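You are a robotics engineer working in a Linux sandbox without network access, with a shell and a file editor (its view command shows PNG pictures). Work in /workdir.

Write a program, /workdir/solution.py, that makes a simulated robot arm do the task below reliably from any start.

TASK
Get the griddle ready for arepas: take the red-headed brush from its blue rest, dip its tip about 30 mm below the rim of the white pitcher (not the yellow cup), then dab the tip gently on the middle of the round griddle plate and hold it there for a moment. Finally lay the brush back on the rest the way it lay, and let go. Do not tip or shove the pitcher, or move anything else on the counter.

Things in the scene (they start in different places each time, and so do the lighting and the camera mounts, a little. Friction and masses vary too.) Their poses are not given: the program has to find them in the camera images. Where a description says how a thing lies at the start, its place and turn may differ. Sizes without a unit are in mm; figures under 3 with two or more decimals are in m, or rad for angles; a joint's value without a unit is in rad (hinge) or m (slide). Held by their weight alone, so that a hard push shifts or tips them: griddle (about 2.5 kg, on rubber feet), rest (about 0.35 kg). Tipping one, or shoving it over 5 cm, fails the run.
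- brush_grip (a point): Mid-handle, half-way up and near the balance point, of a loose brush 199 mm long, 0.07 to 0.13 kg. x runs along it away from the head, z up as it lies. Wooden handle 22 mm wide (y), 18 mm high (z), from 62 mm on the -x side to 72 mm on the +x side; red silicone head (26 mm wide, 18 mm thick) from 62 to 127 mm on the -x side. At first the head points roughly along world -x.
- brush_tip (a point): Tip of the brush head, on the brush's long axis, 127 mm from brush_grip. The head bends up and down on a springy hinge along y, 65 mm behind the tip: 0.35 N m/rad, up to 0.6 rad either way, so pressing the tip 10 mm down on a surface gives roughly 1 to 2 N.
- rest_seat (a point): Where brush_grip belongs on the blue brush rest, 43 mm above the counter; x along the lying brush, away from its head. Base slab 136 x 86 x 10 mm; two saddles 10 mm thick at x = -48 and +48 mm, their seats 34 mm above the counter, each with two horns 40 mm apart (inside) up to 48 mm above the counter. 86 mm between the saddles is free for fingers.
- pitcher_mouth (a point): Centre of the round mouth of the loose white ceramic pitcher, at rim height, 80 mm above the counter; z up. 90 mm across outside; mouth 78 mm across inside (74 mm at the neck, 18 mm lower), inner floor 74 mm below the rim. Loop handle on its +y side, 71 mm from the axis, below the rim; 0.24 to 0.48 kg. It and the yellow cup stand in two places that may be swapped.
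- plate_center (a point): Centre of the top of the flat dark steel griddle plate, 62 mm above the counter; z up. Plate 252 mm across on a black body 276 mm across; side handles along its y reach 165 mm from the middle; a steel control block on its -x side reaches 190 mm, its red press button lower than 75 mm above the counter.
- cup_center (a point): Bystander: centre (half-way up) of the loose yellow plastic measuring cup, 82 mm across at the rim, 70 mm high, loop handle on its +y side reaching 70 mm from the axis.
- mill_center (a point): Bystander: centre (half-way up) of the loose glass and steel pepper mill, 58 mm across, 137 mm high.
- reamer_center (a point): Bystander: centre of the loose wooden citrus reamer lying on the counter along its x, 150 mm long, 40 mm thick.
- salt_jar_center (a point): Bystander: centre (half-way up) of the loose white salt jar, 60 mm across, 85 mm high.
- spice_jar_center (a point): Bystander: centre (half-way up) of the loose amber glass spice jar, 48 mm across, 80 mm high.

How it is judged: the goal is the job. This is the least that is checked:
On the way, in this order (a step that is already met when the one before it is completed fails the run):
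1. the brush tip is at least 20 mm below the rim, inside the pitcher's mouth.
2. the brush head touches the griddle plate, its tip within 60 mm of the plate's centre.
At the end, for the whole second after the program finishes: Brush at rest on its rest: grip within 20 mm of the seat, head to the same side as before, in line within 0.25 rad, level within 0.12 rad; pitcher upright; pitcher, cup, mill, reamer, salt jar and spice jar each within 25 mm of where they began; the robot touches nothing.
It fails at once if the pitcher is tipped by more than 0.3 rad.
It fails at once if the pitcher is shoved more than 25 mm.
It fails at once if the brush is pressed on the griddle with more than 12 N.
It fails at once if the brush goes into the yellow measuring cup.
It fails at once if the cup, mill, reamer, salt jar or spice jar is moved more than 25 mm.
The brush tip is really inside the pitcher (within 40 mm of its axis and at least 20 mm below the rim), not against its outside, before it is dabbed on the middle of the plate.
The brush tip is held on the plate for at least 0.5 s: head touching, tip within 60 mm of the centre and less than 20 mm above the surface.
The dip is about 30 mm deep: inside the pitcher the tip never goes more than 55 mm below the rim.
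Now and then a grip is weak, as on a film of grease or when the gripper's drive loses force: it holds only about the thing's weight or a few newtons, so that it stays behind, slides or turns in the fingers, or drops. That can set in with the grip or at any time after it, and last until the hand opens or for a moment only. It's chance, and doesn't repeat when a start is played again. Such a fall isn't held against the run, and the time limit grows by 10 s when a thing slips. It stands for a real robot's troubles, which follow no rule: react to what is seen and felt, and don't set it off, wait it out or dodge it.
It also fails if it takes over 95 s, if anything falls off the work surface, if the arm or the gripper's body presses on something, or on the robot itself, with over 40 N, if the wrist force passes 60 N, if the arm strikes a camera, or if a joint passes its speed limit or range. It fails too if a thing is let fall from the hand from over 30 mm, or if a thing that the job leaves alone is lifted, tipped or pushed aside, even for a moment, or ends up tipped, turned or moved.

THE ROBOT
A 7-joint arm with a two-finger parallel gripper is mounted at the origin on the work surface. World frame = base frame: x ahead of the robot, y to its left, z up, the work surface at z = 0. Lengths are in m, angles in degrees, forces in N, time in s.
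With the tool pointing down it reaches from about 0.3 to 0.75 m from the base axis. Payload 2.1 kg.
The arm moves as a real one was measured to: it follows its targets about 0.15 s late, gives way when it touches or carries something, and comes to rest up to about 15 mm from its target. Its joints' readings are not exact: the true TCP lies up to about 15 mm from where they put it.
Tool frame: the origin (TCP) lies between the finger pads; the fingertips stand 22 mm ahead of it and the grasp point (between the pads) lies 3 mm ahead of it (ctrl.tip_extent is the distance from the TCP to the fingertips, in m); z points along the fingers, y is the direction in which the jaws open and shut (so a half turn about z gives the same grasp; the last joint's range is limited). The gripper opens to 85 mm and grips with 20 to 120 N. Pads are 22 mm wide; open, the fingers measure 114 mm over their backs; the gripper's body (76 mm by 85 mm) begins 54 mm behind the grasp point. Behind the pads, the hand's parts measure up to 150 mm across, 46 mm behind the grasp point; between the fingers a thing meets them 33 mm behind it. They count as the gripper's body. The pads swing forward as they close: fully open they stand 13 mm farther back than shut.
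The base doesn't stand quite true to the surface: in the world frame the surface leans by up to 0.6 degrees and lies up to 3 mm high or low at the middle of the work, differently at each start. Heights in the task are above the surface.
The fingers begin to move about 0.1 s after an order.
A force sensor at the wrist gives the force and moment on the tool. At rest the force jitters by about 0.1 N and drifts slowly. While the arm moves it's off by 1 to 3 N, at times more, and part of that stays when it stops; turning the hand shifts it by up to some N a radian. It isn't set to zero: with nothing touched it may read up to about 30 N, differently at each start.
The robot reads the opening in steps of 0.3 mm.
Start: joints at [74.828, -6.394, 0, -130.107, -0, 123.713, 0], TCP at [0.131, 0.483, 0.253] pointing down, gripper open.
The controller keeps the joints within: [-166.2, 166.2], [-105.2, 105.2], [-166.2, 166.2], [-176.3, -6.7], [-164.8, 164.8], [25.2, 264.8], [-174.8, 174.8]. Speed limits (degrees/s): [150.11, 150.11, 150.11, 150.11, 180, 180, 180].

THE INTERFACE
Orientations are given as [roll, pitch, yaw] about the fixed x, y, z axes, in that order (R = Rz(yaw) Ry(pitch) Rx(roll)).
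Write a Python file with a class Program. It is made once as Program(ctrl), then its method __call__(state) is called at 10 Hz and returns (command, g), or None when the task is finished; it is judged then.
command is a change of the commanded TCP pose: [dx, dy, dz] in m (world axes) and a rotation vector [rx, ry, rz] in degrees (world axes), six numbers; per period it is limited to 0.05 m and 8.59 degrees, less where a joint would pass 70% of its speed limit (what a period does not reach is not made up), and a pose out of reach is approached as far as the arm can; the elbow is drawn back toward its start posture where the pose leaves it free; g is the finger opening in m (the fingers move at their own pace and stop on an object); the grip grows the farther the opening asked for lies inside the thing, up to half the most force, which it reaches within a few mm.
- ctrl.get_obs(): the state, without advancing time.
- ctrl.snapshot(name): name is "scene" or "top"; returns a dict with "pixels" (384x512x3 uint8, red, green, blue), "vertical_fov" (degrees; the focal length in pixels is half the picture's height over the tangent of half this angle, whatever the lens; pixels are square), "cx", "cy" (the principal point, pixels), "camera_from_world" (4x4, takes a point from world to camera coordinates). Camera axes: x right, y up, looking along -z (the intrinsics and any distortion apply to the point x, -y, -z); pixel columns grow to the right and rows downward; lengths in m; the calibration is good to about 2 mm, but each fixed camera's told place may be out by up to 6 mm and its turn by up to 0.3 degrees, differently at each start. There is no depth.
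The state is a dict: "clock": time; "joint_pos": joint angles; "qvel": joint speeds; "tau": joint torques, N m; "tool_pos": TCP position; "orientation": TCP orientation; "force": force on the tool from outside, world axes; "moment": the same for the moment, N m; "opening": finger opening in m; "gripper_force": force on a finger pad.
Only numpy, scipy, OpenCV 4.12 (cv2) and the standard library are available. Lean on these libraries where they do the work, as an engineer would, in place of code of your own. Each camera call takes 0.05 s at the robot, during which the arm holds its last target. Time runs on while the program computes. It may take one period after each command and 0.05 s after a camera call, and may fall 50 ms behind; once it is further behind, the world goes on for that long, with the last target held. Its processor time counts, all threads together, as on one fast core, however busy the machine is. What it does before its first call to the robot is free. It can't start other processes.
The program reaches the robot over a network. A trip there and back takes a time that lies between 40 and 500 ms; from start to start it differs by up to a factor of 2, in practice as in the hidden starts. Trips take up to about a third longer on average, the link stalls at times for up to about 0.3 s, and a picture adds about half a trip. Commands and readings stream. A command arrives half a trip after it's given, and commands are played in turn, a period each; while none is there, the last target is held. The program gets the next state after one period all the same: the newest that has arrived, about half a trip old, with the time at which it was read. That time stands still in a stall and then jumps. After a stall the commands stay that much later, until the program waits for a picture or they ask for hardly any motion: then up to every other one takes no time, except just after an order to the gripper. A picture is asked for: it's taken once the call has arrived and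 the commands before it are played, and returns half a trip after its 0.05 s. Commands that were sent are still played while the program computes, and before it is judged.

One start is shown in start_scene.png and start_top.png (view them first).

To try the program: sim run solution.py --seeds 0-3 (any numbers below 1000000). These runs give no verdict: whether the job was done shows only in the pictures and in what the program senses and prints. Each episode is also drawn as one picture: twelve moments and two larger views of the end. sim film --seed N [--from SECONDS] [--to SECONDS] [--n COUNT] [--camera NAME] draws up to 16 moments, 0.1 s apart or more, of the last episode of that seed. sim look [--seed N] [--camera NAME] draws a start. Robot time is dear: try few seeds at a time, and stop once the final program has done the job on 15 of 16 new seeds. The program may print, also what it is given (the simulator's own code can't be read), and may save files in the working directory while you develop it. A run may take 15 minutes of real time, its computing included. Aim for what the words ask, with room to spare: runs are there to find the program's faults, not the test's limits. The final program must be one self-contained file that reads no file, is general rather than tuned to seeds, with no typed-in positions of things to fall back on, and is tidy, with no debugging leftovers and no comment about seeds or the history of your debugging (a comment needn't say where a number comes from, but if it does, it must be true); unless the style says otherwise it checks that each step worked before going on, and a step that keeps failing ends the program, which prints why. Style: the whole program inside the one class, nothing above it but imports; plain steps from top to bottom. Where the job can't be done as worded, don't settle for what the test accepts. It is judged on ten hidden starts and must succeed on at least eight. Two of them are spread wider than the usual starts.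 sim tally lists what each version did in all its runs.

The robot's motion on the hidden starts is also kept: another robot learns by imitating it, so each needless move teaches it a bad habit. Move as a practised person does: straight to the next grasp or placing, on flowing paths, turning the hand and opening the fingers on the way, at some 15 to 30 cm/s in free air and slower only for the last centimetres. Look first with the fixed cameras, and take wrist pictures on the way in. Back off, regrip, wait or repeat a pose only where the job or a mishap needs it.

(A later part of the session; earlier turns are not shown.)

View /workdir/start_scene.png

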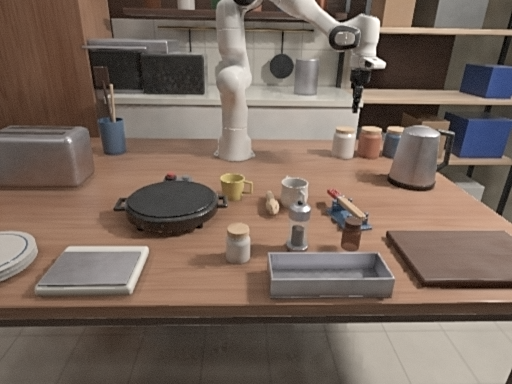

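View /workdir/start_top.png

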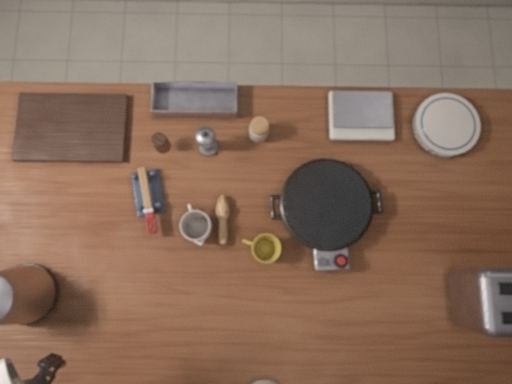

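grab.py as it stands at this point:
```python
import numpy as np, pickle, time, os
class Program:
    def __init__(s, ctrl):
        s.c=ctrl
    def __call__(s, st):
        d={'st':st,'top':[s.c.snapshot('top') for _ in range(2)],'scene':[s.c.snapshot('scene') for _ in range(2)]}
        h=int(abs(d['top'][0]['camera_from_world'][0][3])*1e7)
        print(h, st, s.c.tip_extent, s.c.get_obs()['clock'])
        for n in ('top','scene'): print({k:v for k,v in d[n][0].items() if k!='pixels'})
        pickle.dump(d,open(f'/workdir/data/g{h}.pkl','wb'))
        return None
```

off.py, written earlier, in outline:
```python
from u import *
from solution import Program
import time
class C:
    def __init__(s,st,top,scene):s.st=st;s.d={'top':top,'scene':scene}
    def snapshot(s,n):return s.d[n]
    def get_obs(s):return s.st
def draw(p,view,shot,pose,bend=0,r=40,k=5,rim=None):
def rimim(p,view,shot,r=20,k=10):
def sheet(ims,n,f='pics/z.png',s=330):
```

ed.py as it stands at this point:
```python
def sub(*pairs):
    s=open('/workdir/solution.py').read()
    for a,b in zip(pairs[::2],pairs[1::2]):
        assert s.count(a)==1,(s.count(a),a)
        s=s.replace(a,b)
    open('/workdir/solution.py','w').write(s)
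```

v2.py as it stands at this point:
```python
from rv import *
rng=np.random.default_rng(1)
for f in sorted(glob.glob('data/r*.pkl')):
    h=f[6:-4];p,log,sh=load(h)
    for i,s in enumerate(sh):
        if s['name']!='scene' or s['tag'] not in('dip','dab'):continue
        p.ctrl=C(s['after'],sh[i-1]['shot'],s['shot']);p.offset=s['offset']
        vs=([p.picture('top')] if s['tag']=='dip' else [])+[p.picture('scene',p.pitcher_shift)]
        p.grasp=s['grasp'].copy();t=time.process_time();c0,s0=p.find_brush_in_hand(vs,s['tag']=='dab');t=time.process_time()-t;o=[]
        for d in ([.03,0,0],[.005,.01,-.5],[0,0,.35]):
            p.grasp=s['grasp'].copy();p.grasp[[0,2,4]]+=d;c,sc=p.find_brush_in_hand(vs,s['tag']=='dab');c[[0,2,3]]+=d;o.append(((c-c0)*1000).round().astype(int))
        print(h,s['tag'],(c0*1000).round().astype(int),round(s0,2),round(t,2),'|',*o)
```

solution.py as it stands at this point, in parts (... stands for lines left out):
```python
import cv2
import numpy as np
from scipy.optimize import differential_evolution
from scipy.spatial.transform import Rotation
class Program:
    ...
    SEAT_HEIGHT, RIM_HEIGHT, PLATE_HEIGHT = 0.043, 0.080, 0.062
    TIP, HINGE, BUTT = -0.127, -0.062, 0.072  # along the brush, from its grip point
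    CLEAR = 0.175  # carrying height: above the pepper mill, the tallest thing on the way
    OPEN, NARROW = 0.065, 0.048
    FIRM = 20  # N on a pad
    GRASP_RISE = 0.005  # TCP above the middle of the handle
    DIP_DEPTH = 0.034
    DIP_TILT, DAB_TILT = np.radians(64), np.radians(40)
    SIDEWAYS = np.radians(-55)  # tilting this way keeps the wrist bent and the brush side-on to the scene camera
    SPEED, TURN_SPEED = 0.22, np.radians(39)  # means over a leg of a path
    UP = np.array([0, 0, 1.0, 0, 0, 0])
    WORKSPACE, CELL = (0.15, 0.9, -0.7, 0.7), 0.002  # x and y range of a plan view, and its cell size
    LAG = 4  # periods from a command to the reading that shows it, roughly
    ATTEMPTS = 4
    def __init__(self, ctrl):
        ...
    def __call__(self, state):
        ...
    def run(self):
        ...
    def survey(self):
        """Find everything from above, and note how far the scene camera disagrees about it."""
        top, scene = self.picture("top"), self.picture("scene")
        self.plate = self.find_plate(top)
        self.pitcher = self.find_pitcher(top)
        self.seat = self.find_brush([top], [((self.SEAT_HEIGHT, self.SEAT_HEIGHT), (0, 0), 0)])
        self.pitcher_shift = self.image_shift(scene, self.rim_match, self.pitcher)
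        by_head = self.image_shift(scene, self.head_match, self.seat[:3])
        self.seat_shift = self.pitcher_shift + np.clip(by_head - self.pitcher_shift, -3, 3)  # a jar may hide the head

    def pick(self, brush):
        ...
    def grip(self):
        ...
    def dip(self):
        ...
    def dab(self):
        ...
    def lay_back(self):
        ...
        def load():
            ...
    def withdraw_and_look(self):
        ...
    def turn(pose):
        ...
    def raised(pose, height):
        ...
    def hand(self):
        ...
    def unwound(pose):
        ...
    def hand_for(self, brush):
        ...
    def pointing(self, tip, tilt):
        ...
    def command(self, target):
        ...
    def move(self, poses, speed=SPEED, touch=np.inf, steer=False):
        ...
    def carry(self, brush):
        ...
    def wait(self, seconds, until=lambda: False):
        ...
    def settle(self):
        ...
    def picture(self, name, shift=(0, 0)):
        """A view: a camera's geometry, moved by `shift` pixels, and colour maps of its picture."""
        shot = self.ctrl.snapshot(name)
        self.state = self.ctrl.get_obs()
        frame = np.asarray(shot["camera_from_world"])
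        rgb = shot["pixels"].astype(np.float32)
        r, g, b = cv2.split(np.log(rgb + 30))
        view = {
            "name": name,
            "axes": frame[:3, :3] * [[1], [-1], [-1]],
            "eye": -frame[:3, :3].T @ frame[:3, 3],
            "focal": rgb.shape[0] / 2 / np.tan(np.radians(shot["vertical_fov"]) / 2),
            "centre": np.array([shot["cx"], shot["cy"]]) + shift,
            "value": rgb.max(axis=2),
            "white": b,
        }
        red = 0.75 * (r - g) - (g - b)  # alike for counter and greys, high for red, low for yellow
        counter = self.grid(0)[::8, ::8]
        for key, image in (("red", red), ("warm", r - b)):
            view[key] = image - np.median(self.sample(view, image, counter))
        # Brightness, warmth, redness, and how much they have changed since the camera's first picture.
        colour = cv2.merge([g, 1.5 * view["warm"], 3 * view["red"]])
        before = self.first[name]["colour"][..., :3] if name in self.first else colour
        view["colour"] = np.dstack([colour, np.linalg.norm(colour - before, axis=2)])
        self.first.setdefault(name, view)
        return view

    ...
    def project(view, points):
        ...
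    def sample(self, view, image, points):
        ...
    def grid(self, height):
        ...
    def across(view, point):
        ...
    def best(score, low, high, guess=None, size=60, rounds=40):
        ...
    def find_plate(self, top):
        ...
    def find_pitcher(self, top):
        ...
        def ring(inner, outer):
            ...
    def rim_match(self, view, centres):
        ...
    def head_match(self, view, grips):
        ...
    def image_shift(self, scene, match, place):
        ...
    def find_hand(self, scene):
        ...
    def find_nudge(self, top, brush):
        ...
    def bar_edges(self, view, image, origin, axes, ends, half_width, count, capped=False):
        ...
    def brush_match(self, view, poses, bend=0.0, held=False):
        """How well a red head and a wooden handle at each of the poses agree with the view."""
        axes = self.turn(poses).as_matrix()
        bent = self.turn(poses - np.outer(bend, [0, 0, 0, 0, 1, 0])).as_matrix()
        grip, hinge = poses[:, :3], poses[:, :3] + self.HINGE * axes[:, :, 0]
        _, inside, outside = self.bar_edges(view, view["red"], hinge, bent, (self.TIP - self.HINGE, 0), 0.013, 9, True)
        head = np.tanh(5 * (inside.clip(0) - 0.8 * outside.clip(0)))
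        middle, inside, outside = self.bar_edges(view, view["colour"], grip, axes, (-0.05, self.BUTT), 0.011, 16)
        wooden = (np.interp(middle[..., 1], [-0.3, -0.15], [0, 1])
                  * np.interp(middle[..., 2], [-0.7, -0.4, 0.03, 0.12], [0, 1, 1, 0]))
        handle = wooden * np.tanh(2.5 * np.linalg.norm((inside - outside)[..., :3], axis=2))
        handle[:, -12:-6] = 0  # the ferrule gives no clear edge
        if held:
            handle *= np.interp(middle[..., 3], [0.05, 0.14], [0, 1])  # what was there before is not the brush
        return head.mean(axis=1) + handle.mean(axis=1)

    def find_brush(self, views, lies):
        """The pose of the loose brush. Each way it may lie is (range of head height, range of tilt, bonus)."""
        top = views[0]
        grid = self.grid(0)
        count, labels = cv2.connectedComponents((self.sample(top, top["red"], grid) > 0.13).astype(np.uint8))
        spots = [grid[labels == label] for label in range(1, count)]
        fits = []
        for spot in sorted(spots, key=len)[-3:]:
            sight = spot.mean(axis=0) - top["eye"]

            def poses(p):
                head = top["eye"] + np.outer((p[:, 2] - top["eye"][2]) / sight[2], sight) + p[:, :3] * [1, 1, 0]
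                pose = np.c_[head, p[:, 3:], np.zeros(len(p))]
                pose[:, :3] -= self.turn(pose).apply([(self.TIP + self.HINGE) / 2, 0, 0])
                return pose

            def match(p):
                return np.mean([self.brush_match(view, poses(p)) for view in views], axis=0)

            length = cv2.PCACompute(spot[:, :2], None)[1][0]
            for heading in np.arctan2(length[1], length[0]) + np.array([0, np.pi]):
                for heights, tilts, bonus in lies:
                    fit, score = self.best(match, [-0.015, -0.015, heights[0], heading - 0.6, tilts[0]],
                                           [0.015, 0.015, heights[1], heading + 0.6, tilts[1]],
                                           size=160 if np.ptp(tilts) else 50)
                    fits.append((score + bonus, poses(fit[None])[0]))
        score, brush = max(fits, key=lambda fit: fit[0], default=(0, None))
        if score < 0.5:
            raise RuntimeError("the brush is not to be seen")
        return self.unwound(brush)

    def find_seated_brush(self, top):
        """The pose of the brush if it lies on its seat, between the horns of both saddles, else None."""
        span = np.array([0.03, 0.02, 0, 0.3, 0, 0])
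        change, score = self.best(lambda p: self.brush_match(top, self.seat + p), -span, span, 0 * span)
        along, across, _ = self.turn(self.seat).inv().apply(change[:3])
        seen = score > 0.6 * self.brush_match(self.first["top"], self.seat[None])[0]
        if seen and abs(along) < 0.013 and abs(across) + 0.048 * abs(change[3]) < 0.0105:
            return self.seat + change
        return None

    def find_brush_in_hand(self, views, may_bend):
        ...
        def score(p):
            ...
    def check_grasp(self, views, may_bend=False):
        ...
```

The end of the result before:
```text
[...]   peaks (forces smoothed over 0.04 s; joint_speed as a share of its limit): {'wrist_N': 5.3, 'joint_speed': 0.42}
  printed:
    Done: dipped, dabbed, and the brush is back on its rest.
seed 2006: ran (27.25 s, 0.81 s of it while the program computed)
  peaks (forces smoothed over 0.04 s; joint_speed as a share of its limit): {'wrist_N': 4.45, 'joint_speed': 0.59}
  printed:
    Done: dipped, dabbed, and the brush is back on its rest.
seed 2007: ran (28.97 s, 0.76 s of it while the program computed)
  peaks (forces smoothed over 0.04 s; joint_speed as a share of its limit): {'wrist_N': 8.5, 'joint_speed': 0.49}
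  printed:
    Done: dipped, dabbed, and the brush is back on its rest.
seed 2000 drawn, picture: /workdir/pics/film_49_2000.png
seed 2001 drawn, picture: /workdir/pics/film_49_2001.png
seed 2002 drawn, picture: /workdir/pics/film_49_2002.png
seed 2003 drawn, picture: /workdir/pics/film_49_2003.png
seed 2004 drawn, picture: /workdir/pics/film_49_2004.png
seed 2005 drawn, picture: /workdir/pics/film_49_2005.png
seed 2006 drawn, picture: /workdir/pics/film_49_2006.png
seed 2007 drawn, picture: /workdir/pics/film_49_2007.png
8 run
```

```bash
cd /workdir; sim run solution.py --seeds 2008-2015 | grep -v "printed:"; sim tally | tail -4; sim film --seed 2002 --from 6 --to 21 --n 16; python3 - <<'E'
import cv2,glob,numpy as np
fs=sorted(glob.glob('/workdir/pics/film_*_20[01]?.png'),key=lambda f:f[-8:]);ims={}
for f in fs:
    im=cv2.imread(f)
    if im.shape[:2]==(1125,1200):ims[f[-8:]]=im[760:1030,60:560]
ims=list(ims.values());print(len(ims))
cv2.imwrite('/workdir/pics/z.png',np.vstack([np.hstack(ims[i:i+4]) for i in range(0,16,4)]))
E
```

View /workdir/pics/z.png

```text
seed 2008: ran (28.6 s, 0.95 s of it while the program computed)
  peaks (forces smoothed over 0.04 s; joint_speed as a share of its limit): {'wrist_N': 3.13, 'joint_speed': 0.55}
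    Done: dipped, dabbed, and the brush is back on its rest.
seed 2009: ran (26.97 s, 0.81 s of it while the program computed)
  peaks (forces smoothed over 0.04 s; joint_speed as a share of its limit): {'wrist_N': 4.12, 'joint_speed': 0.54}
    Done: dipped, dabbed, and the brush is back on its rest.
seed 2010: ran (86.97 s, 8.64 s of it while the program computed)
  peaks (forces smoothed over 0.04 s; joint_speed as a share of its limit): {'wrist_N': 35.75, 'joint_speed': 0.54}
    Mishap: something keeps the hand from the brush.
    Mishap: the fingers did not close on the handle.
    Mishap: the fingers did not close on the handle.
    Mishap: the fingers did not close on the handle.
    Stopped: the job is unfinished after 4 attempts.
seed 2011: ran (26.79 s, 0.83 s of it while the program computed)
  peaks (forces smoothed over 0.04 s; joint_speed as a share of its limit): {'wrist_N': 6.16, 'joint_speed': 0.45}
    Done: dipped, dabbed, and the brush is back on its rest.
seed 2012: ran (26.12 s, 0.69 s of it while the program computed)
  peaks (forces smoothed over 0.04 s; joint_speed as a share of its limit): {'wrist_N': 6.28, 'joint_speed': 0.49}
    Done: dipped, dabbed, and the brush is back on its rest.
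seed 2013: ran (28.3 s, 0.74 s of it while the program computed)
  peaks (forces smoothed over 0.04 s; joint_speed as a share of its limit): {'wrist_N': 3.69, 'joint_speed': 0.56}
    Done: dipped, dabbed, and the brush is back on its rest.
seed 2014: ran (29.32 s, 1.03 s of it while the program computed)
  peaks (forces smoothed over 0.04 s; joint_speed as a share of its limit): {'wrist_N': 2.58, 'joint_speed': 0.49}
    Done: dipped, dabbed, and the brush is back on its rest.
seed 2015: ran (29.54 s, 0.72 s of it while the program computed)
  peaks (forces smoothed over 0.04 s; joint_speed as a share of its limit): {'wrist_N': 6.28, 'joint_speed': 0.44}
    Done: dipped, dabbed, and the brush is back on its rest.
seed 2008 drawn, picture: /workdir/pics/film_57_2008.png
seed 2009 drawn, picture: /workdir/pics/film_57_2009.png
seed 2010 drawn, picture: /workdir/pics/film_57_2010.png
seed 2011 drawn, picture: /workdir/pics/film_57_2011.png
seed 2012 drawn, picture: /workdir/pics/film_57_2012.png
seed 2013 drawn, picture: /workdir/pics/film_57_2013.png
seed 2014 drawn, picture: /workdir/pics/film_57_2014.png
seed 2015 drawn, picture: /workdir/pics/film_57_2015.png
8 run
version 12, fb.py: 1 runs, on seeds 13; peak wrist force 19 N, highest fall 80 mm, largest shift of a thing to be left alone 1 mm
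version 13, fc.py: 1 runs, on seeds 8; peak wrist force 14 N, highest fall 58 mm, largest shift of a thing to be left alone 0 mm
version 14, fd.py: 1 runs, on seeds 2; peak wrist force 3 N, highest fall 0 mm, largest shift of a thing to be left alone 0 mm
version 15, solution.py as it stands: 16 runs, on seeds 2000-2015; peak wrist force 36 N, highest fall 9 mm, largest shift of a thing to be left alone 87 mm
picture: /workdir/pics/part_0_2002.png
16
```

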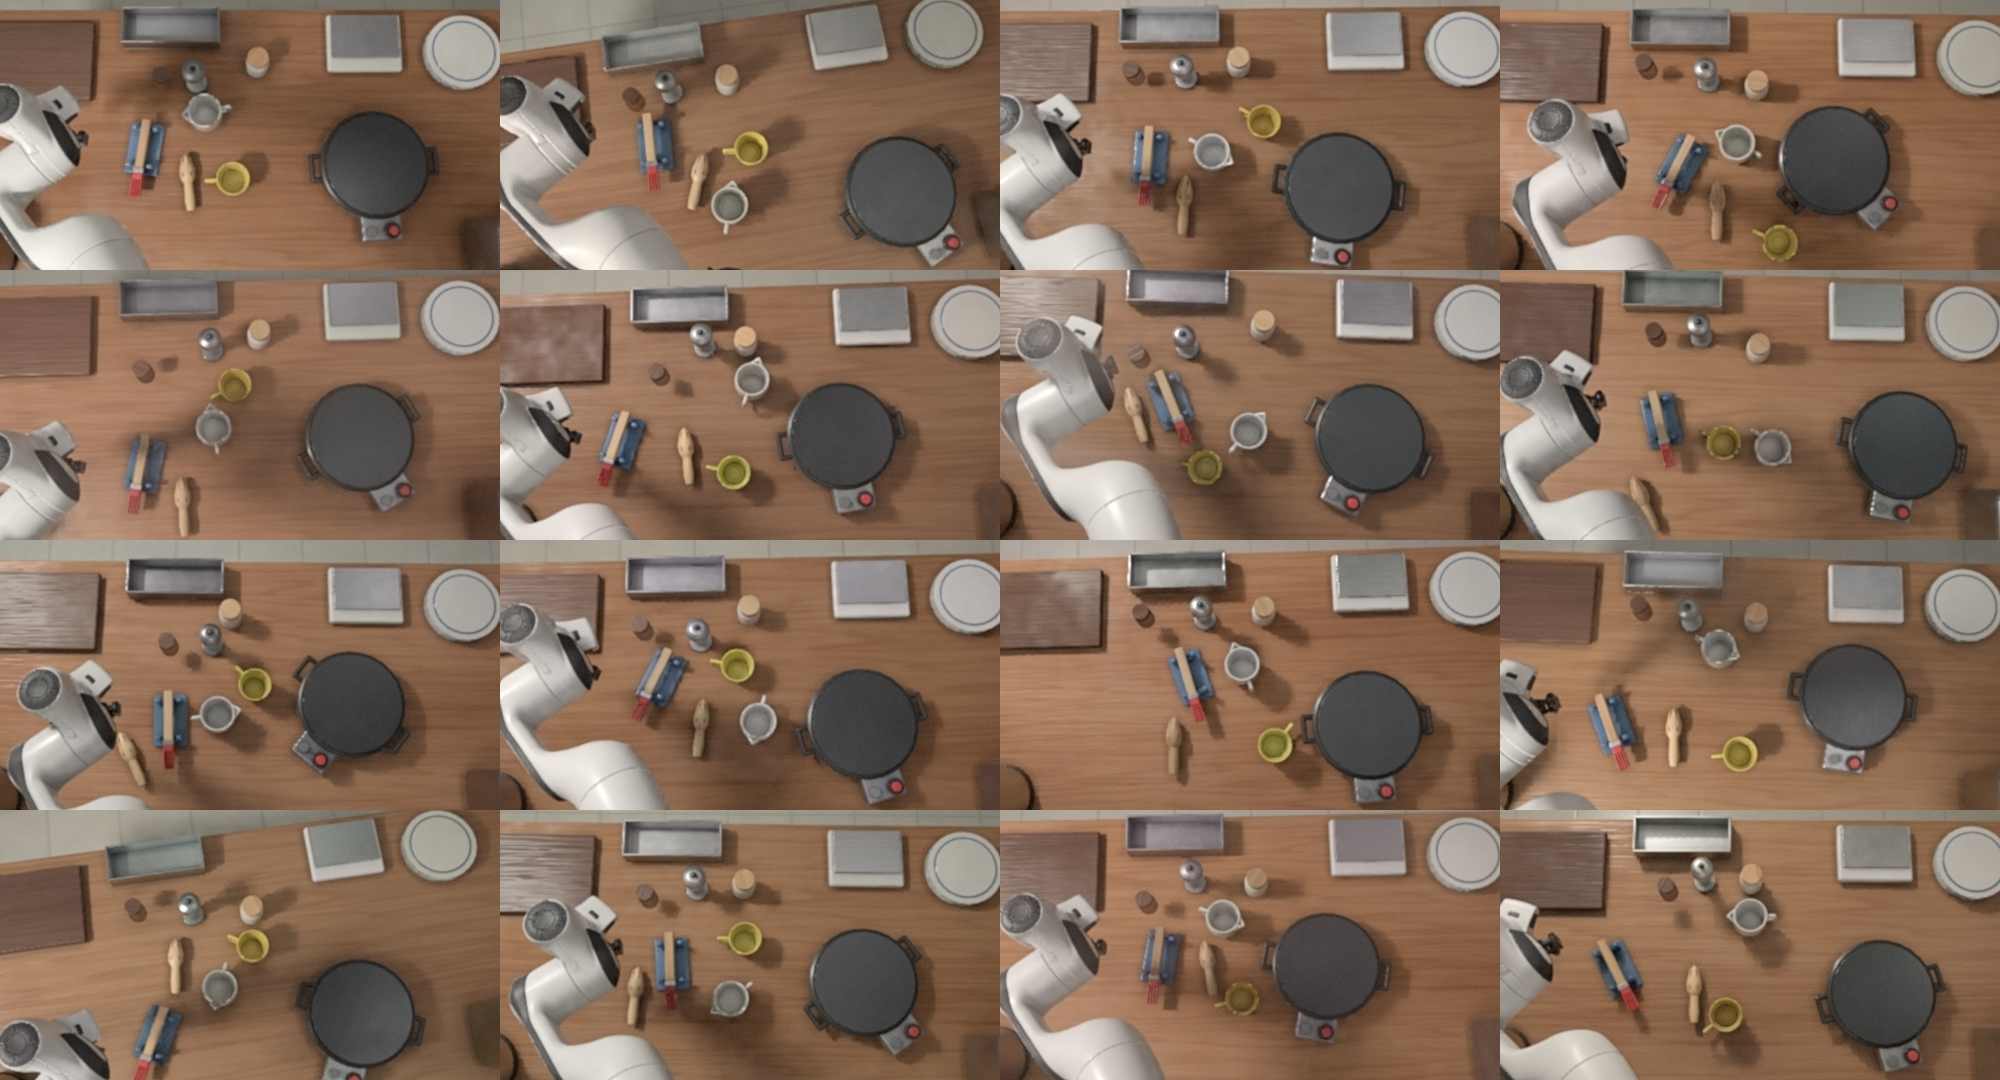

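View /workdir/pics/film_57_2010.png

```bash
cd /workdir; sim run grab.py --seeds 2010 >/dev/null; cat > v5.py <<'E'
from off import *
f=max(glob.glob('data/g*.pkl'),key=os.path.getmtime);print(f);d=pickle.load(open(f,'rb'))
class P(Program):
    def best(s,*a,**k):
        r=Program.best(*a,**k);print(r);return r
for k in (0,1):
    p=P(C(d['st'],d['top'][k],d['scene'][k]));p.survey();print(p.seat,p.pitcher,p.plate)
t=p.first['top'];g=lambda x:cv2.cvtColor(x.clip(0,255).astype('u1'),cv2.COLOR_GRAY2BGR)
cv2.imwrite('pics/z.png',np.hstack([d['top'][0]['pixels'][...,::-1],g(t['red']*500+100),g((t['red']>.13)*255.)]))
E
python3 v5.py
```

View /workdir/pics/z.png

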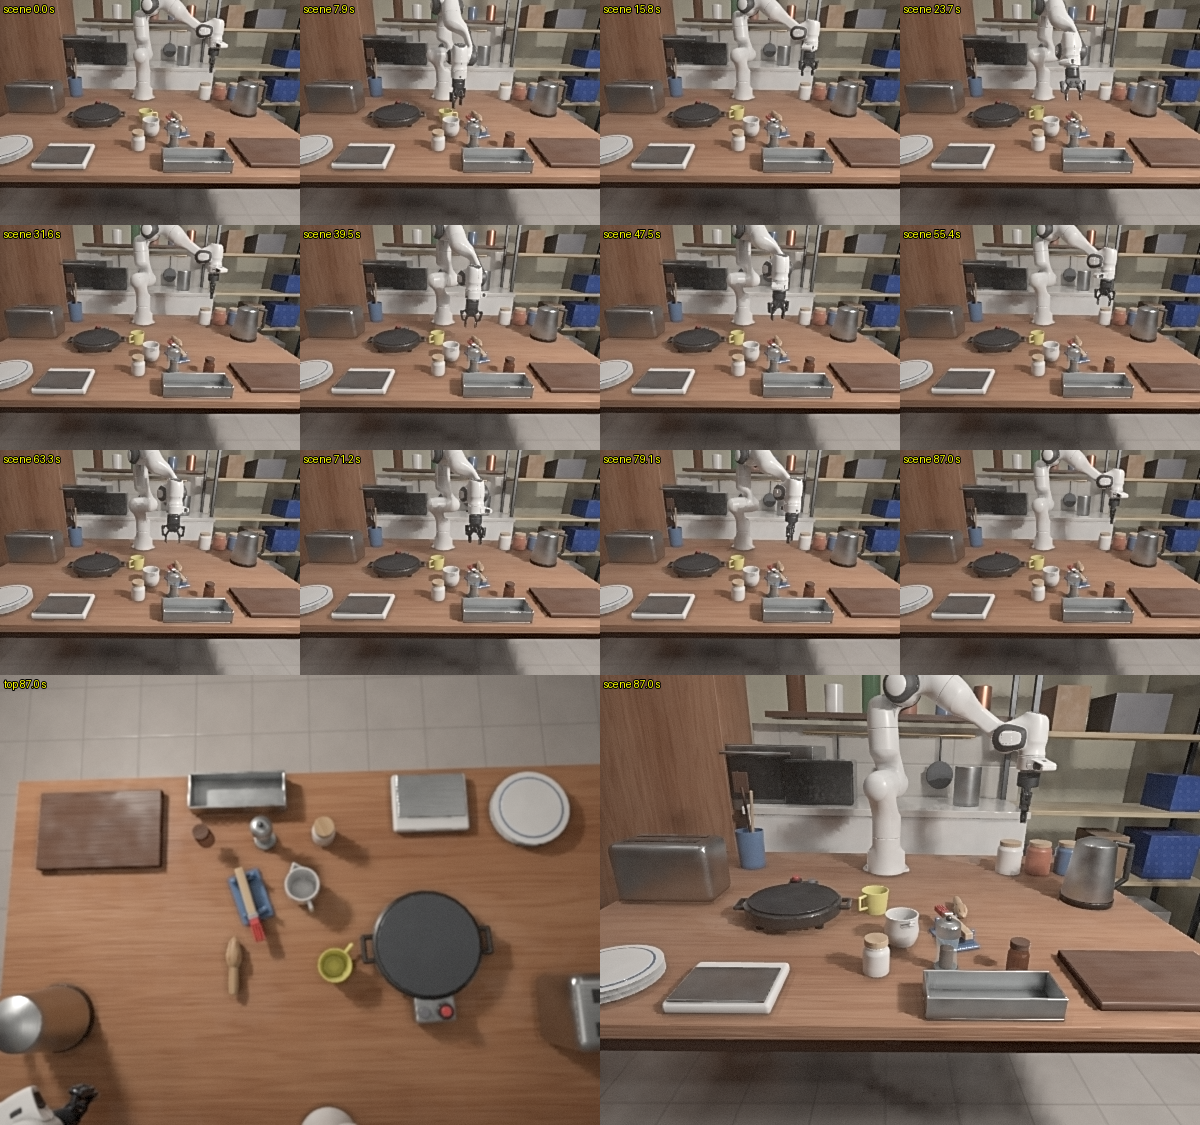

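```text
data/g742040.pkl
(array([-0.013 , -0.0105,  0.043 ,  0.4075,  0.    ]), np.float64(0.2786488583092076))
(array([-0.0134,  0.015 ,  0.043 ,  2.915 ,  0.    ]), np.float64(0.2531305811000847))
(array([0.0053, 0.015 , 0.043 , 1.1717, 0.    ]), np.float64(0.6559043374391444))
(array([0.0123, 0.0103, 0.043 , 3.8741, 0.    ]), np.float64(0.5509435517806576))
(array([-0.    , -0.0015,  0.043 ,  0.3283,  0.    ]), np.float64(0.9237242713883727))
(array([-0.0015, -0.0003,  0.043 ,  4.0652,  0.    ]), np.float64(1.0137730634835616))
(array([-0.004 ,  0.0083]), np.float64(0.7855016589164734))
(array([-0.0129,  0.0044]), np.float64(0.17128531634807587))
[ 0.4506  0.0882  0.043  -2.218   0.      0.    ] [0.6132 0.0556 0.08  ] [ 0.4554 -0.2521  0.062 ]
(array([0.0056, 0.0144, 0.043 , 1.195 , 0.    ]), np.float64(0.6410656922282424))
(array([0.0022, 0.0149, 0.043 , 4.6346, 0.    ]), np.float64(0.5629951473833485))
(array([-0.    , -0.0008,  0.043 ,  0.3258,  0.    ]), np.float64(0.9346507748144817))
(array([0.    , 0.0011, 0.043 , 4.0636, 0.    ]), np.float64(1.001110875674136))
(array([-0.0042,  0.0081]), np.float64(0.7750217318534851))
(array([-0.015 ,  0.0032]), np.float64(0.17025715112686157))
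[ 0.4518  0.0895  0.043  -2.2196  0.      0.    ] [0.6132 0.0556 0.08  ] [ 0.456 -0.252  0.062]
```

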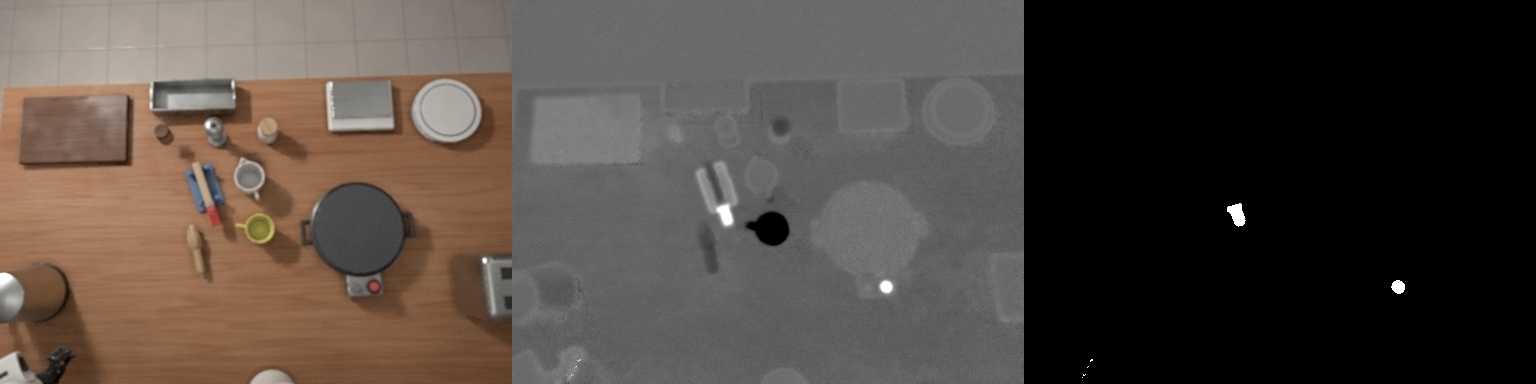

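```bash
cd /workdir; for s in $(seq 160 219); do f=$(sim look --seed $s --camera top | grep -oP '/work\S+'); cp $f looks/$s.png; done
cat > v6.py <<'E'
from off import *
d=pickle.load(open('data/g742040.pkl','rb'))
S=[('2010',d['top'][0])]+[(str(i),x['top'][0]) for i,x in enumerate(D)]
for f in sorted(glob.glob('looks/*.png')):S.append((f[6:-4],dict(D[3]['top'][0],pixels=cv2.imread(f)[...,::-1].copy())))
class P(Program):
    def best(s,*a,**k):
        r=Program.best(*a,**k);s.r.append(r);return r
R=[]
for n,sh in S:
    p=P(C(d['st'],sh,d['scene'][0]));p.r=[];t=p.picture('top');b=p.find_brush([t],[((.043,.043),(0,0),0)])
    sc=sorted(r[1] for r in p.r);p.survey();b=p.seat
    X=np.linspace(-.035,.035,8);f=lambda y,z:np.median(p.sample(t,t['colour'],(b[:3]+p.turn(b).apply(np.c_[X,0*X+y,0*X+z]))[None])[0],0)
    neu=1.5*p.sample(t,cv2.blur(t['warm'],(15,15)),p.plate[None,None])[0,0]
    R.append([int(n),b[3],sc[-1],sc[-1]-sc[-2],*f(0,0)[1:3],f(.034,-.033)[1]-neu,f(-.028,-.033)[1]-neu,neu])
R=np.array(R);print('seed yaw score margin warm red blueL blueR neutral');print(R[np.argsort(R[:,3])[:8]]);print(R.min(0),np.median(R,0),R.max(0),sep='\n')
E
python3 v6.py
```

```text
seed yaw score margin warm red blueL blueR neutral
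[[ 155.        0.4902    0.9102    0.0247   -0.2618   -0.1856   -0.2573   -0.3046   -0.7334]
 [ 200.       -0.3386    1.135     0.0505   -0.2364   -0.1825   -0.2241   -0.3061   -0.6714]
 [2010.       -2.218     1.0138    0.09      0.0717   -0.0749    0.8922    0.76     -0.7324]
 [ 136.        0.299     0.8833    0.094    -0.2812   -0.1788   -0.2236   -0.2793   -0.7395]
 [ 128.        0.5586    0.9748    0.0985   -0.2668   -0.1178   -0.3748   -0.3405   -0.7592]
 [ 150.        0.0094    0.9801    0.1364   -0.2551   -0.1641   -0.1179   -0.4204   -0.7496]
 [ 129.        0.3347    0.9512    0.1436   -0.2742   -0.204    -0.3597   -0.3938   -0.7422]
 [ 182.        0.1464    0.9502    0.1565   -0.2648   -0.1398   -0.1894   -0.3073   -0.7499]]
[ 0.     -2.218   0.8833  0.0247 -0.2812 -0.3361 -0.4531 -0.4715 -0.78  ]
[153.       0.0632   1.3364   0.5245  -0.1695  -0.1598  -0.2236  -0.3247  -0.675 ]
[2010.        0.6439    1.538     0.7165    0.0717    0.0007    0.8922    0.76     -0.5567]
```

```bash
cd /workdir; python3 - <<'E'
from ed import sub
sub('''        for key, image in (("red", red), ("warm", r - b)):
            view[key] = image - np.median(self.sample(view, image, counter))
''','''        view["counter_warmth"] = np.median(self.sample(view, r - b, counter))
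        view["warm"] = r - b - view["counter_warmth"]
        view["red"] = red - np.median(self.sample(view, red, counter))
''','np.interp(middle[..., 1], [-0.3, -0.15], [0, 1])','np.interp(middle[..., 1] / view["counter_warmth"], [-0.95, -0.6], [0, 1])',
'def find_brush(self, views, lies):','def find_brush(self, views, lies, possible=lambda pose: True):',
'''        score, brush = max(fits, key''','''        score, brush = max((fit for fit in fits if possible(fit[1])), key''',
'(0, 0), 0)])\n        self.pitcher_shift','(0, 0), 0)], self.is_over_rest)\n        self.pitcher_shift',
'''    def find_seated_brush''','''    def is_over_rest(self, brush):
        """Whether the first picture shows something bluer than the grey plate on both sides of the handle."""
        top = self.first["top"]
        x, y = np.meshgrid(np.linspace(-0.035, 0.035, 8), [-0.03, 0.03])
        strips = np.dstack([x, y, 0 * x]) @ self.turn(brush).as_matrix().T
        slab, plate = (self.sample(top, top["warm"], place + strips) for place in (np.r_[brush[:2], 0.01], self.plate))
        sides = np.median(slab, axis=1) - np.median(plate)
        return sides.min() < -0.05 and sides.max() < 0.2

    def find_seated_brush''','shows something bluer than the grey plate on both sides of the handle.','shows the slab, bluer than the grey plate, beside the handle.')
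E
python3 v6.py; python3 v2.py | cut -d'|' -f1
```

```text
151144 dip [ -5   0   9 -20   0] 1.6 0.27 
151144 dab [ -43   -4   20 -695   57] 0.29 0.14 
151144 dab [ -4  -1   6   1 355] 1.2 0.14 
195789 dip [-1 -4  4 -7  0] 1.62 0.26 
195789 dab [ -3   1   2  -2 425] 1.06 0.15 
260256 dip [-6 -5  2 18  0] 1.81 0.26 
260256 dab [ -8   2   4  -1 100] 1.06 0.15 
260256 dab [  0   1  -1 -14 395] 1.06 0.16 
280142 dip [ 1  2 11  4  0] 1.35 0.27 
280142 dab [  3   1   1 -27 315] 1.03 0.17 
287820 dip [ -6   1  -1 -18   0] 1.89 0.31 
287820 dab [-10   0  -1 -10 283] 1.1 0.2 
345394 dip [-1 -6  1 35  0] 1.42 0.29 
345394 dab [  0   0   4   3 293] 1.0 0.18 
376805 dip [  2 -10  -1  -4   0] 1.73 0.27 
376805 dab [  0   1   2  16 285] 1.25 0.18 
414727 dip [ -3   0   5 -11   0] 1.8 0.3 
414727 dab [ -2   3   1   3 121] 1.11 0.18 
437924 dip [  3 -11   4  -5   0] 1.89 0.3 
437924 dab [ -3   2  -3  -6 367] 1.15 0.15 
453930 dip [ -3  -4   5 -10   0] 1.8 0.29 
453930 dab [  0   2  -1  -7 262] 1.23 0.16 
490004 dip [-1 -1 11 -9  0] 1.91 0.27 
490004 dab [  8   3  -3 -14 -30] 1.25 0.13 
490004 dab [  3   4  -5 -19 242] 1.32 0.15 
506437 dip [ -8  -3  11 -13   0] 1.59 0.28 
506437 dab [  2   1  -2  -8 194] 1.09 0.15 
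507931 dip [-1 -4  6  3  0] 2.01 0.25 
507931 dab [ -4   0   0   0 308] 1.21 0.16 
569995 dip [ -2  -1   5 -11   0] 1.86 0.28 
569995 dab [ 1  2  0 -2 81] 1.23 0.15 
638385 dip [ -2  -5   8 -26   0] 1.74 0.27 
638385 dab [  2   4  -7   4 407] 1.11 0.14 
641822 dip [ -1  -1  11 -14   0] 1.8 0.26 
641822 dab [-1  1  0 21 -2] 1.31 0.14 
869943 dip [ -6  -2   5 -24   0] 1.84 0.23 
869943 dab [  2   1  -1 -17  64] 1.1 0.16 
869943 dab [  1   2  -1 -16 195] 1.11 0.13 
Traceback (most recent call last):
  File "/workdir/v6.py", line 11, in <module>
    sc=sorted(r[1] for r in p.r);p.survey();b=p.seat
                                 ~~~~~~~~^^
  File "/workdir/solution.py", line 86, in survey
    self.seat = self.find_brush([top], [((self.SEAT_HEIGHT, self.SEAT_HEIGHT), (0, 0), 0)], self.is_over_rest)
                ~~~~~~~~~~~~~~~^^^^^^^^^^^^^^^^^^^^^^^^^^^^^^^^^^^^^^^^^^^^^^^^^^^^^^^^^^^^^^^^^^^^^^^^^^^^^^^
  File "/workdir/solution.py", line 542, in find_brush
    raise RuntimeError("the brush is not to be seen")
RuntimeError: the brush is not to be seen
```

```bash
cd /workdir; python3 - <<'E'
s=open('v6.py').read()
s=s.replace("p.survey();b=p.seat","p.plate=p.find_plate(t);p.find_pitcher(t)").replace("f(.034,-.033)[1]-neu,f(-.028,-.033)[1]-neu,neu","(f(.03,-.033)[1]-neu)/1.5,(f(-.03,-.033)[1]-neu)/1.5,p.is_over_rest(b)")+"print(R[R[:,-1]==0])\n"
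open('v6.py','w').write(s)
E
python3 v6.py
```

```text
seed yaw score margin warm red blueL blueR neutral
[[101.      -0.0888   1.452    0.3105  -0.1381  -0.153   -0.1777  -0.2159   1.    ]
 [200.      -0.3356   1.4854   0.3729  -0.2366  -0.1837  -0.1661  -0.195    1.    ]
 [  2.       0.4657   1.4164   0.3736  -0.159   -0.111   -0.248   -0.1975   1.    ]
 [113.       0.3849   1.3858   0.3838  -0.155   -0.1525  -0.229   -0.1392   1.    ]
 [145.       0.1476   1.4199   0.4067  -0.1669  -0.3123  -0.2234  -0.2177   1.    ]
 [151.       0.1768   1.3321   0.4149  -0.1579  -0.1079  -0.1836  -0.0227   1.    ]
 [215.       0.6455   1.4766   0.4476  -0.1731  -0.0418  -0.1783  -0.2058   1.    ]
 [179.      -0.481    1.2719   0.4796  -0.2148  -0.0319   0.0334  -0.1847   1.    ]]
[ 0.     -0.4917  1.2719  0.3105 -0.2846 -0.3355 -0.2888 -0.3173  0.    ]
[153.       0.0735   1.4526   0.6322  -0.1723  -0.1578  -0.173   -0.2064   1.    ]
[2010.        0.6455    1.5838    0.7418   -0.03      0.0018    0.0684    0.0017    1.    ]
[[115.       0.1536   1.2958   0.5271  -0.1344  -0.178   -0.0196   0.0017   0.    ]]
```

```bash
cd /workdir; python3 - <<'E'
from ed import sub
s=open('solution.py').read()
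cut=lambda a,b:s[s.index(a):s.index(b)]
sub(cut('    def is_over_rest','    def find_seated_brush'),'''    def is_over_rest(self, brush):
        """Whether the first picture shows the cool slab, not the warm counter, on both sides of the handle."""
        top = self.first["top"]
        x, y = np.meshgrid(np.linspace(-0.035, 0.035, 8), [-0.03, 0.03])
        strips = np.r_[brush[:2], 0.01] + np.dstack([x, y, 0 * x]) @ self.turn(brush).as_matrix().T
        return np.median(self.sample(top, top["warm"], strips), axis=1).max() < -0.4 * top["counter_warmth"]

''')
E
python3 v6.py | tail -4; sim run solution.py --seeds 2010,3000-3007 | grep -v -E "printed:|drawn"
```

```text
[ 0.     -0.4917  1.2719  0.3105 -0.2846 -0.3355 -0.2888 -0.3173  1.    ]
[153.       0.0735   1.4526   0.6322  -0.1723  -0.1578  -0.173   -0.2064   1.    ]
[2010.        0.6455    1.5838    0.7418   -0.03      0.0018    0.0684    0.0017    1.    ]
[]
seed 2010: ran (29.47 s, 0.97 s of it while the program computed)
  peaks (forces smoothed over 0.04 s; joint_speed as a share of its limit): {'wrist_N': 2.89, 'joint_speed': 0.58}
    Done: dipped, dabbed, and the brush is back on its rest.
seed 3000: ran (28.85 s, 0.81 s of it while the program computed)
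  peaks (forces smoothed over 0.04 s; joint_speed as a share of its limit): {'wrist_N': 2.56, 'joint_speed': 0.53}
    Done: dipped, dabbed, and the brush is back on its rest.
seed 3001: ran (28.35 s, 0.82 s of it while the program computed)
  peaks (forces smoothed over 0.04 s; joint_speed as a share of its limit): {'wrist_N': 9.22, 'joint_speed': 0.57}
    Done: dipped, dabbed, and the brush is back on its rest.
seed 3002: ran (29.44 s, 0.76 s of it while the program computed)
  peaks (forces smoothed over 0.04 s; joint_speed as a share of its limit): {'wrist_N': 3.3, 'joint_speed': 0.49}
    Done: dipped, dabbed, and the brush is back on its rest.
seed 3003: ran (25.99 s, 0.73 s of it while the program computed)
  peaks (forces smoothed over 0.04 s; joint_speed as a share of its limit): {'wrist_N': 4.43, 'joint_speed': 0.55}
    Done: dipped, dabbed, and the brush is back on its rest.
seed 3004: ran (29.7 s, 0.82 s of it while the program computed)
  peaks (forces smoothed over 0.04 s; joint_speed as a share of its limit): {'wrist_N': 3.11, 'joint_speed': 0.53}
    Done: dipped, dabbed, and the brush is back on its rest.
seed 3005: ran (28.37 s, 0.82 s of it while the program computed)
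  peaks (forces smoothed over 0.04 s; joint_speed as a share of its limit): {'wrist_N': 4.67, 'joint_speed': 0.52}
    Done: dipped, dabbed, and the brush is back on its rest.
seed 3006: ran (42.44 s, 1.06 s of it while the program computed)
  peaks (forces smoothed over 0.04 s; joint_speed as a share of its limit): {'wrist_N': 5.16, 'joint_speed': 0.44}
    Mishap: the brush is loose in the fingers.
    Done: dipped, dabbed, and the brush is back on its rest.
seed 3007: ran (28.78 s, 0.8 s of it while the program computed)
  peaks (forces smoothed over 0.04 s; joint_speed as a share of its limit): {'wrist_N': 3.22, 'joint_speed': 0.49}
    Done: dipped, dabbed, and the brush is back on its rest.
9 run
```

```bash
cd /workdir; sim run solution.py --seeds 3008-3015 | grep -v -E "printed:|drawn"; sim tally | tail -2; f=$(sim film --seed 3006 --from 8 --to 34 --n 16 | grep -oP '/work\S+'); cp $f pics/z2.png; python3 - <<'E'
import cv2,glob,numpy as np
fs=sorted(glob.glob('/workdir/pics/film_*_30[01]?.png'),key=lambda f:f[-8:])
ims=[cv2.imread(f)[760:1030,60:560] for f in fs];print(len(ims))
cv2.imwrite('/workdir/pics/z.png',np.vstack([np.hstack(ims[i:i+4]) for i in range(0,16,4)]))
E
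```

View /workdir/pics/z.png

View /workdir/pics/z2.png

```text
seed 3008: ran (27.37 s, 0.8 s of it while the program computed)
  peaks (forces smoothed over 0.04 s; joint_speed as a share of its limit): {'wrist_N': 2.54, 'joint_speed': 0.38}
    Done: dipped, dabbed, and the brush is back on its rest.
seed 3009: ran (27.33 s, 0.89 s of it while the program computed)
  peaks (forces smoothed over 0.04 s; joint_speed as a share of its limit): {'wrist_N': 6.15, 'joint_speed': 0.48}
    Done: dipped, dabbed, and the brush is back on its rest.
seed 3010: ran (28.35 s, 0.73 s of it while the program computed)
  peaks (forces smoothed over 0.04 s; joint_speed as a share of its limit): {'wrist_N': 3.6, 'joint_speed': 0.45}
    Done: dipped, dabbed, and the brush is back on its rest.
seed 3011: ran (27.72 s, 0.77 s of it while the program computed)
  peaks (forces smoothed over 0.04 s; joint_speed as a share of its limit): {'wrist_N': 2.87, 'joint_speed': 0.46}
    Done: dipped, dabbed, and the brush is back on its rest.
seed 3012: ran (26.13 s, 0.78 s of it while the program computed)
  peaks (forces smoothed over 0.04 s; joint_speed as a share of its limit): {'wrist_N': 3.3, 'joint_speed': 0.54}
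    Done: dipped, dabbed, and the brush is back on its rest.
seed 3013: ran (28.0 s, 0.78 s of it while the program computed)
  peaks (forces smoothed over 0.04 s; joint_speed as a share of its limit): {'wrist_N': 6.63, 'joint_speed': 0.55}
    Done: dipped, dabbed, and the brush is back on its rest.
seed 3014: ran (28.41 s, 0.87 s of it while the program computed)
  peaks (forces smoothed over 0.04 s; joint_speed as a share of its limit): {'wrist_N': 6.33, 'joint_speed': 0.51}
    Done: dipped, dabbed, and the brush is back on its rest.
seed 3015: ran (26.13 s, 0.73 s of it while the program computed)
  peaks (forces smoothed over 0.04 s; joint_speed as a share of its limit): {'wrist_N': 2.72, 'joint_speed': 0.52}
    Done: dipped, dabbed, and the brush is back on its rest.
8 run
version 15, solution.py: 16 runs, on seeds 2000-2015; peak wrist force 36 N, highest fall 9 mm, largest shift of a thing to be left alone 87 mm
version 16, solution.py as it stands: 17 runs, on seeds 2010,3000-3015; peak wrist force 9 N, highest fall 0 mm, largest shift of a thing to be left alone 0 mm
16
```

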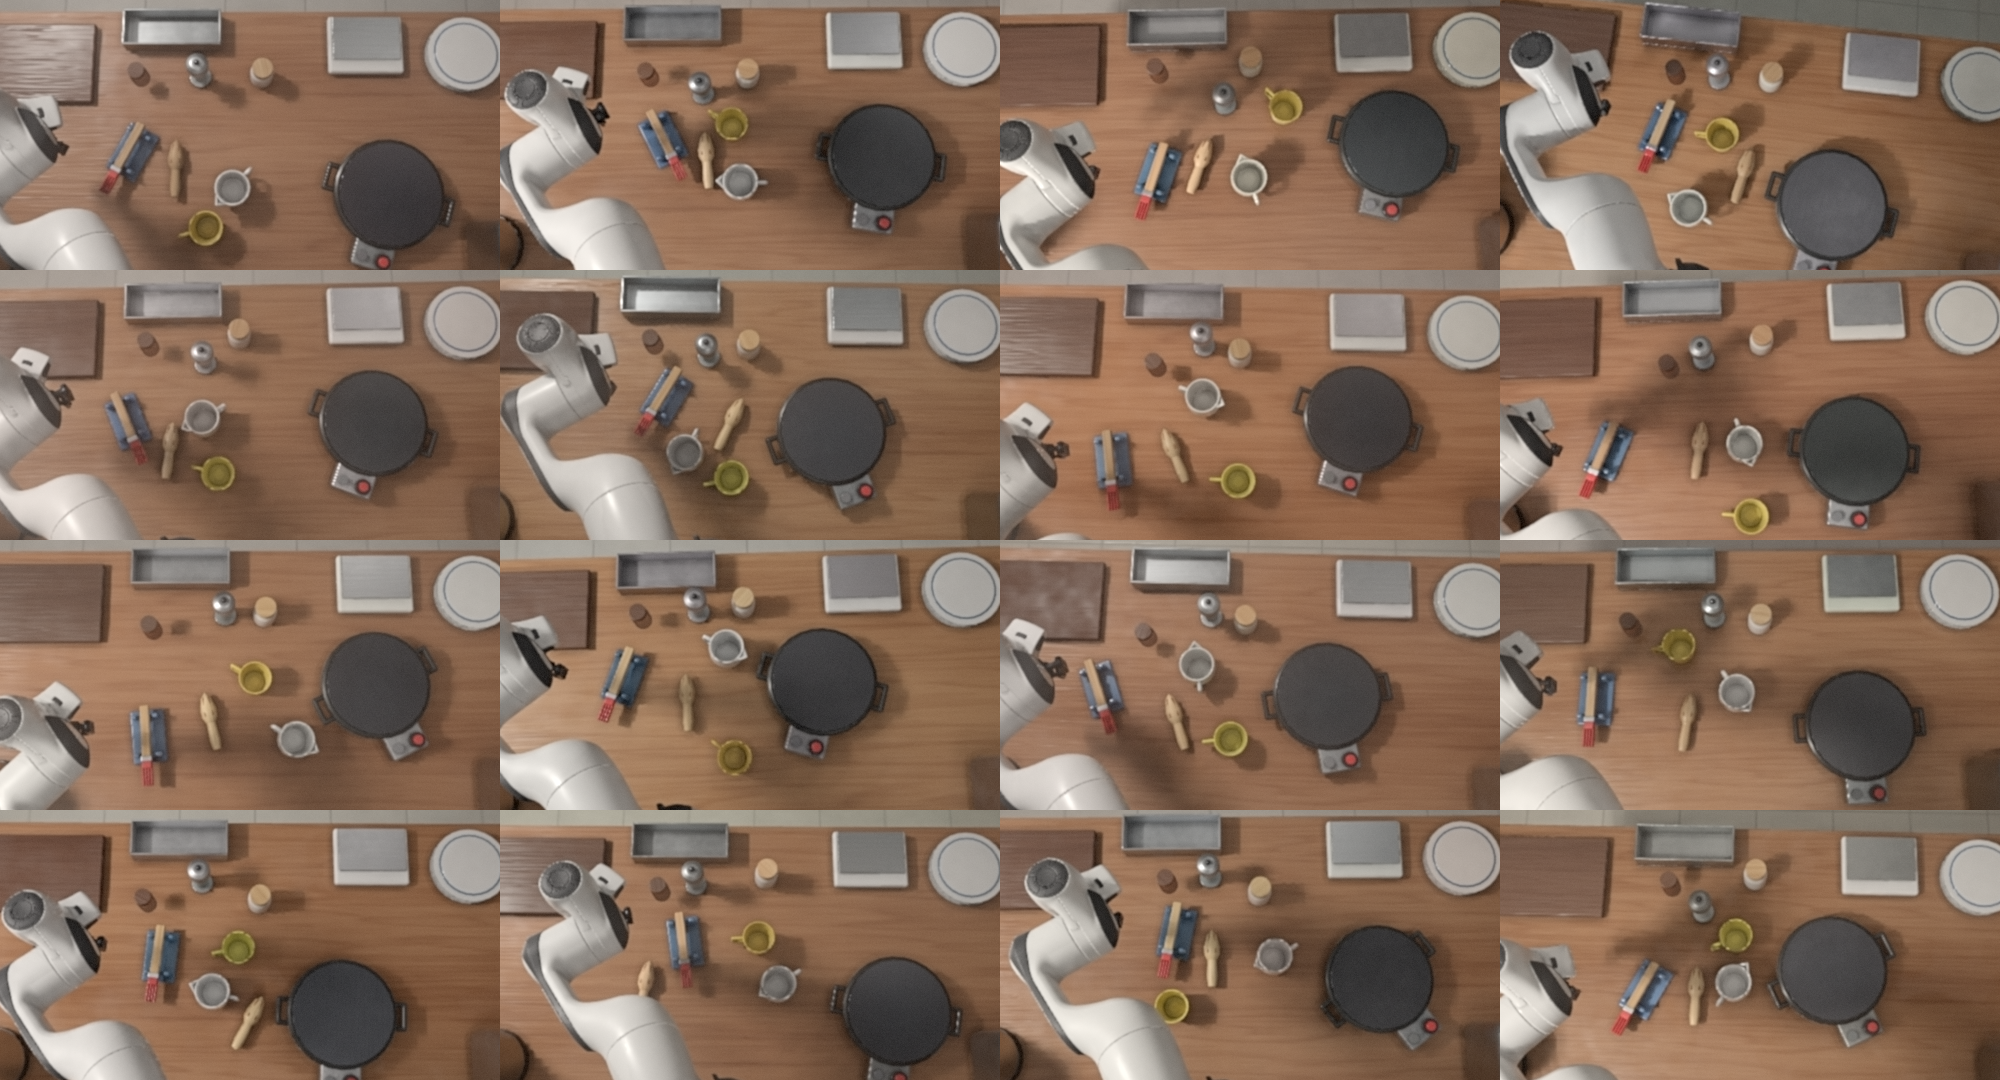

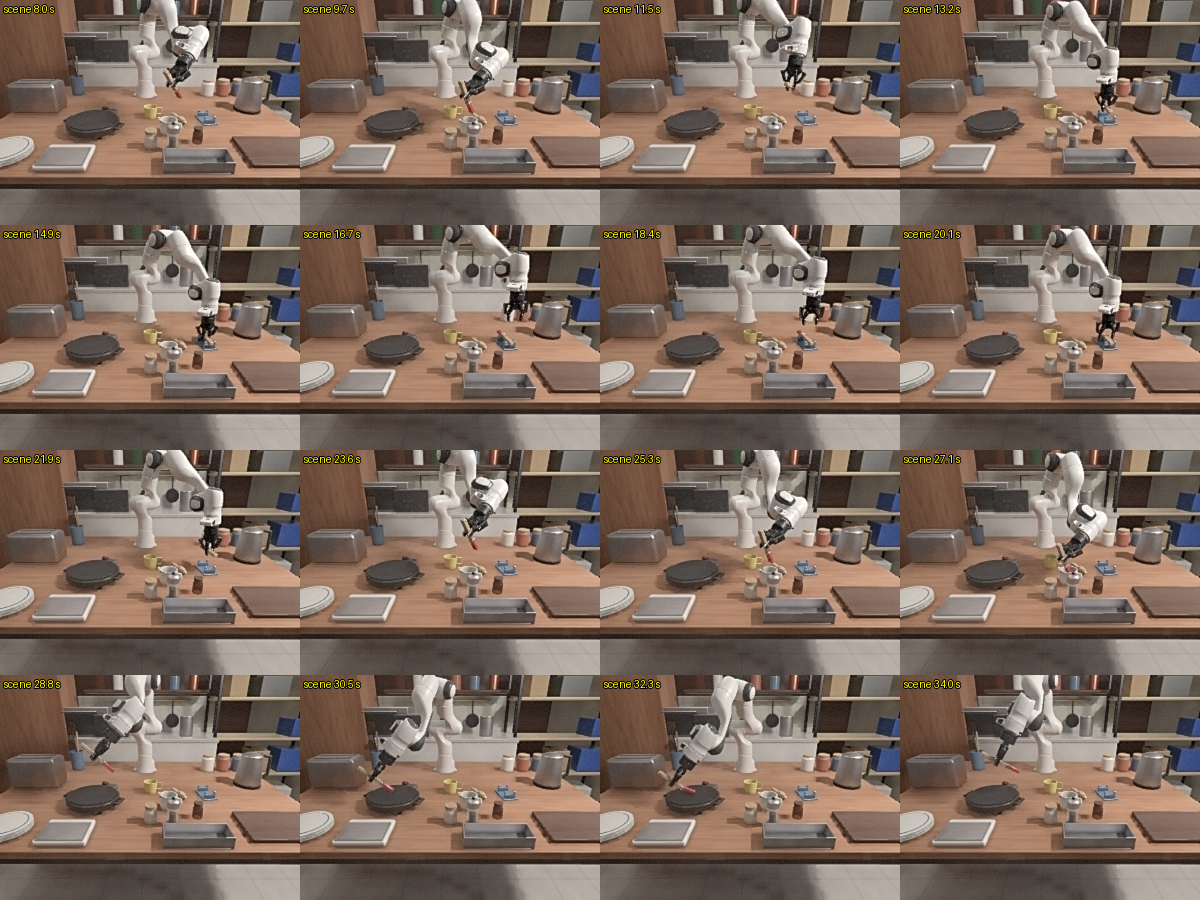

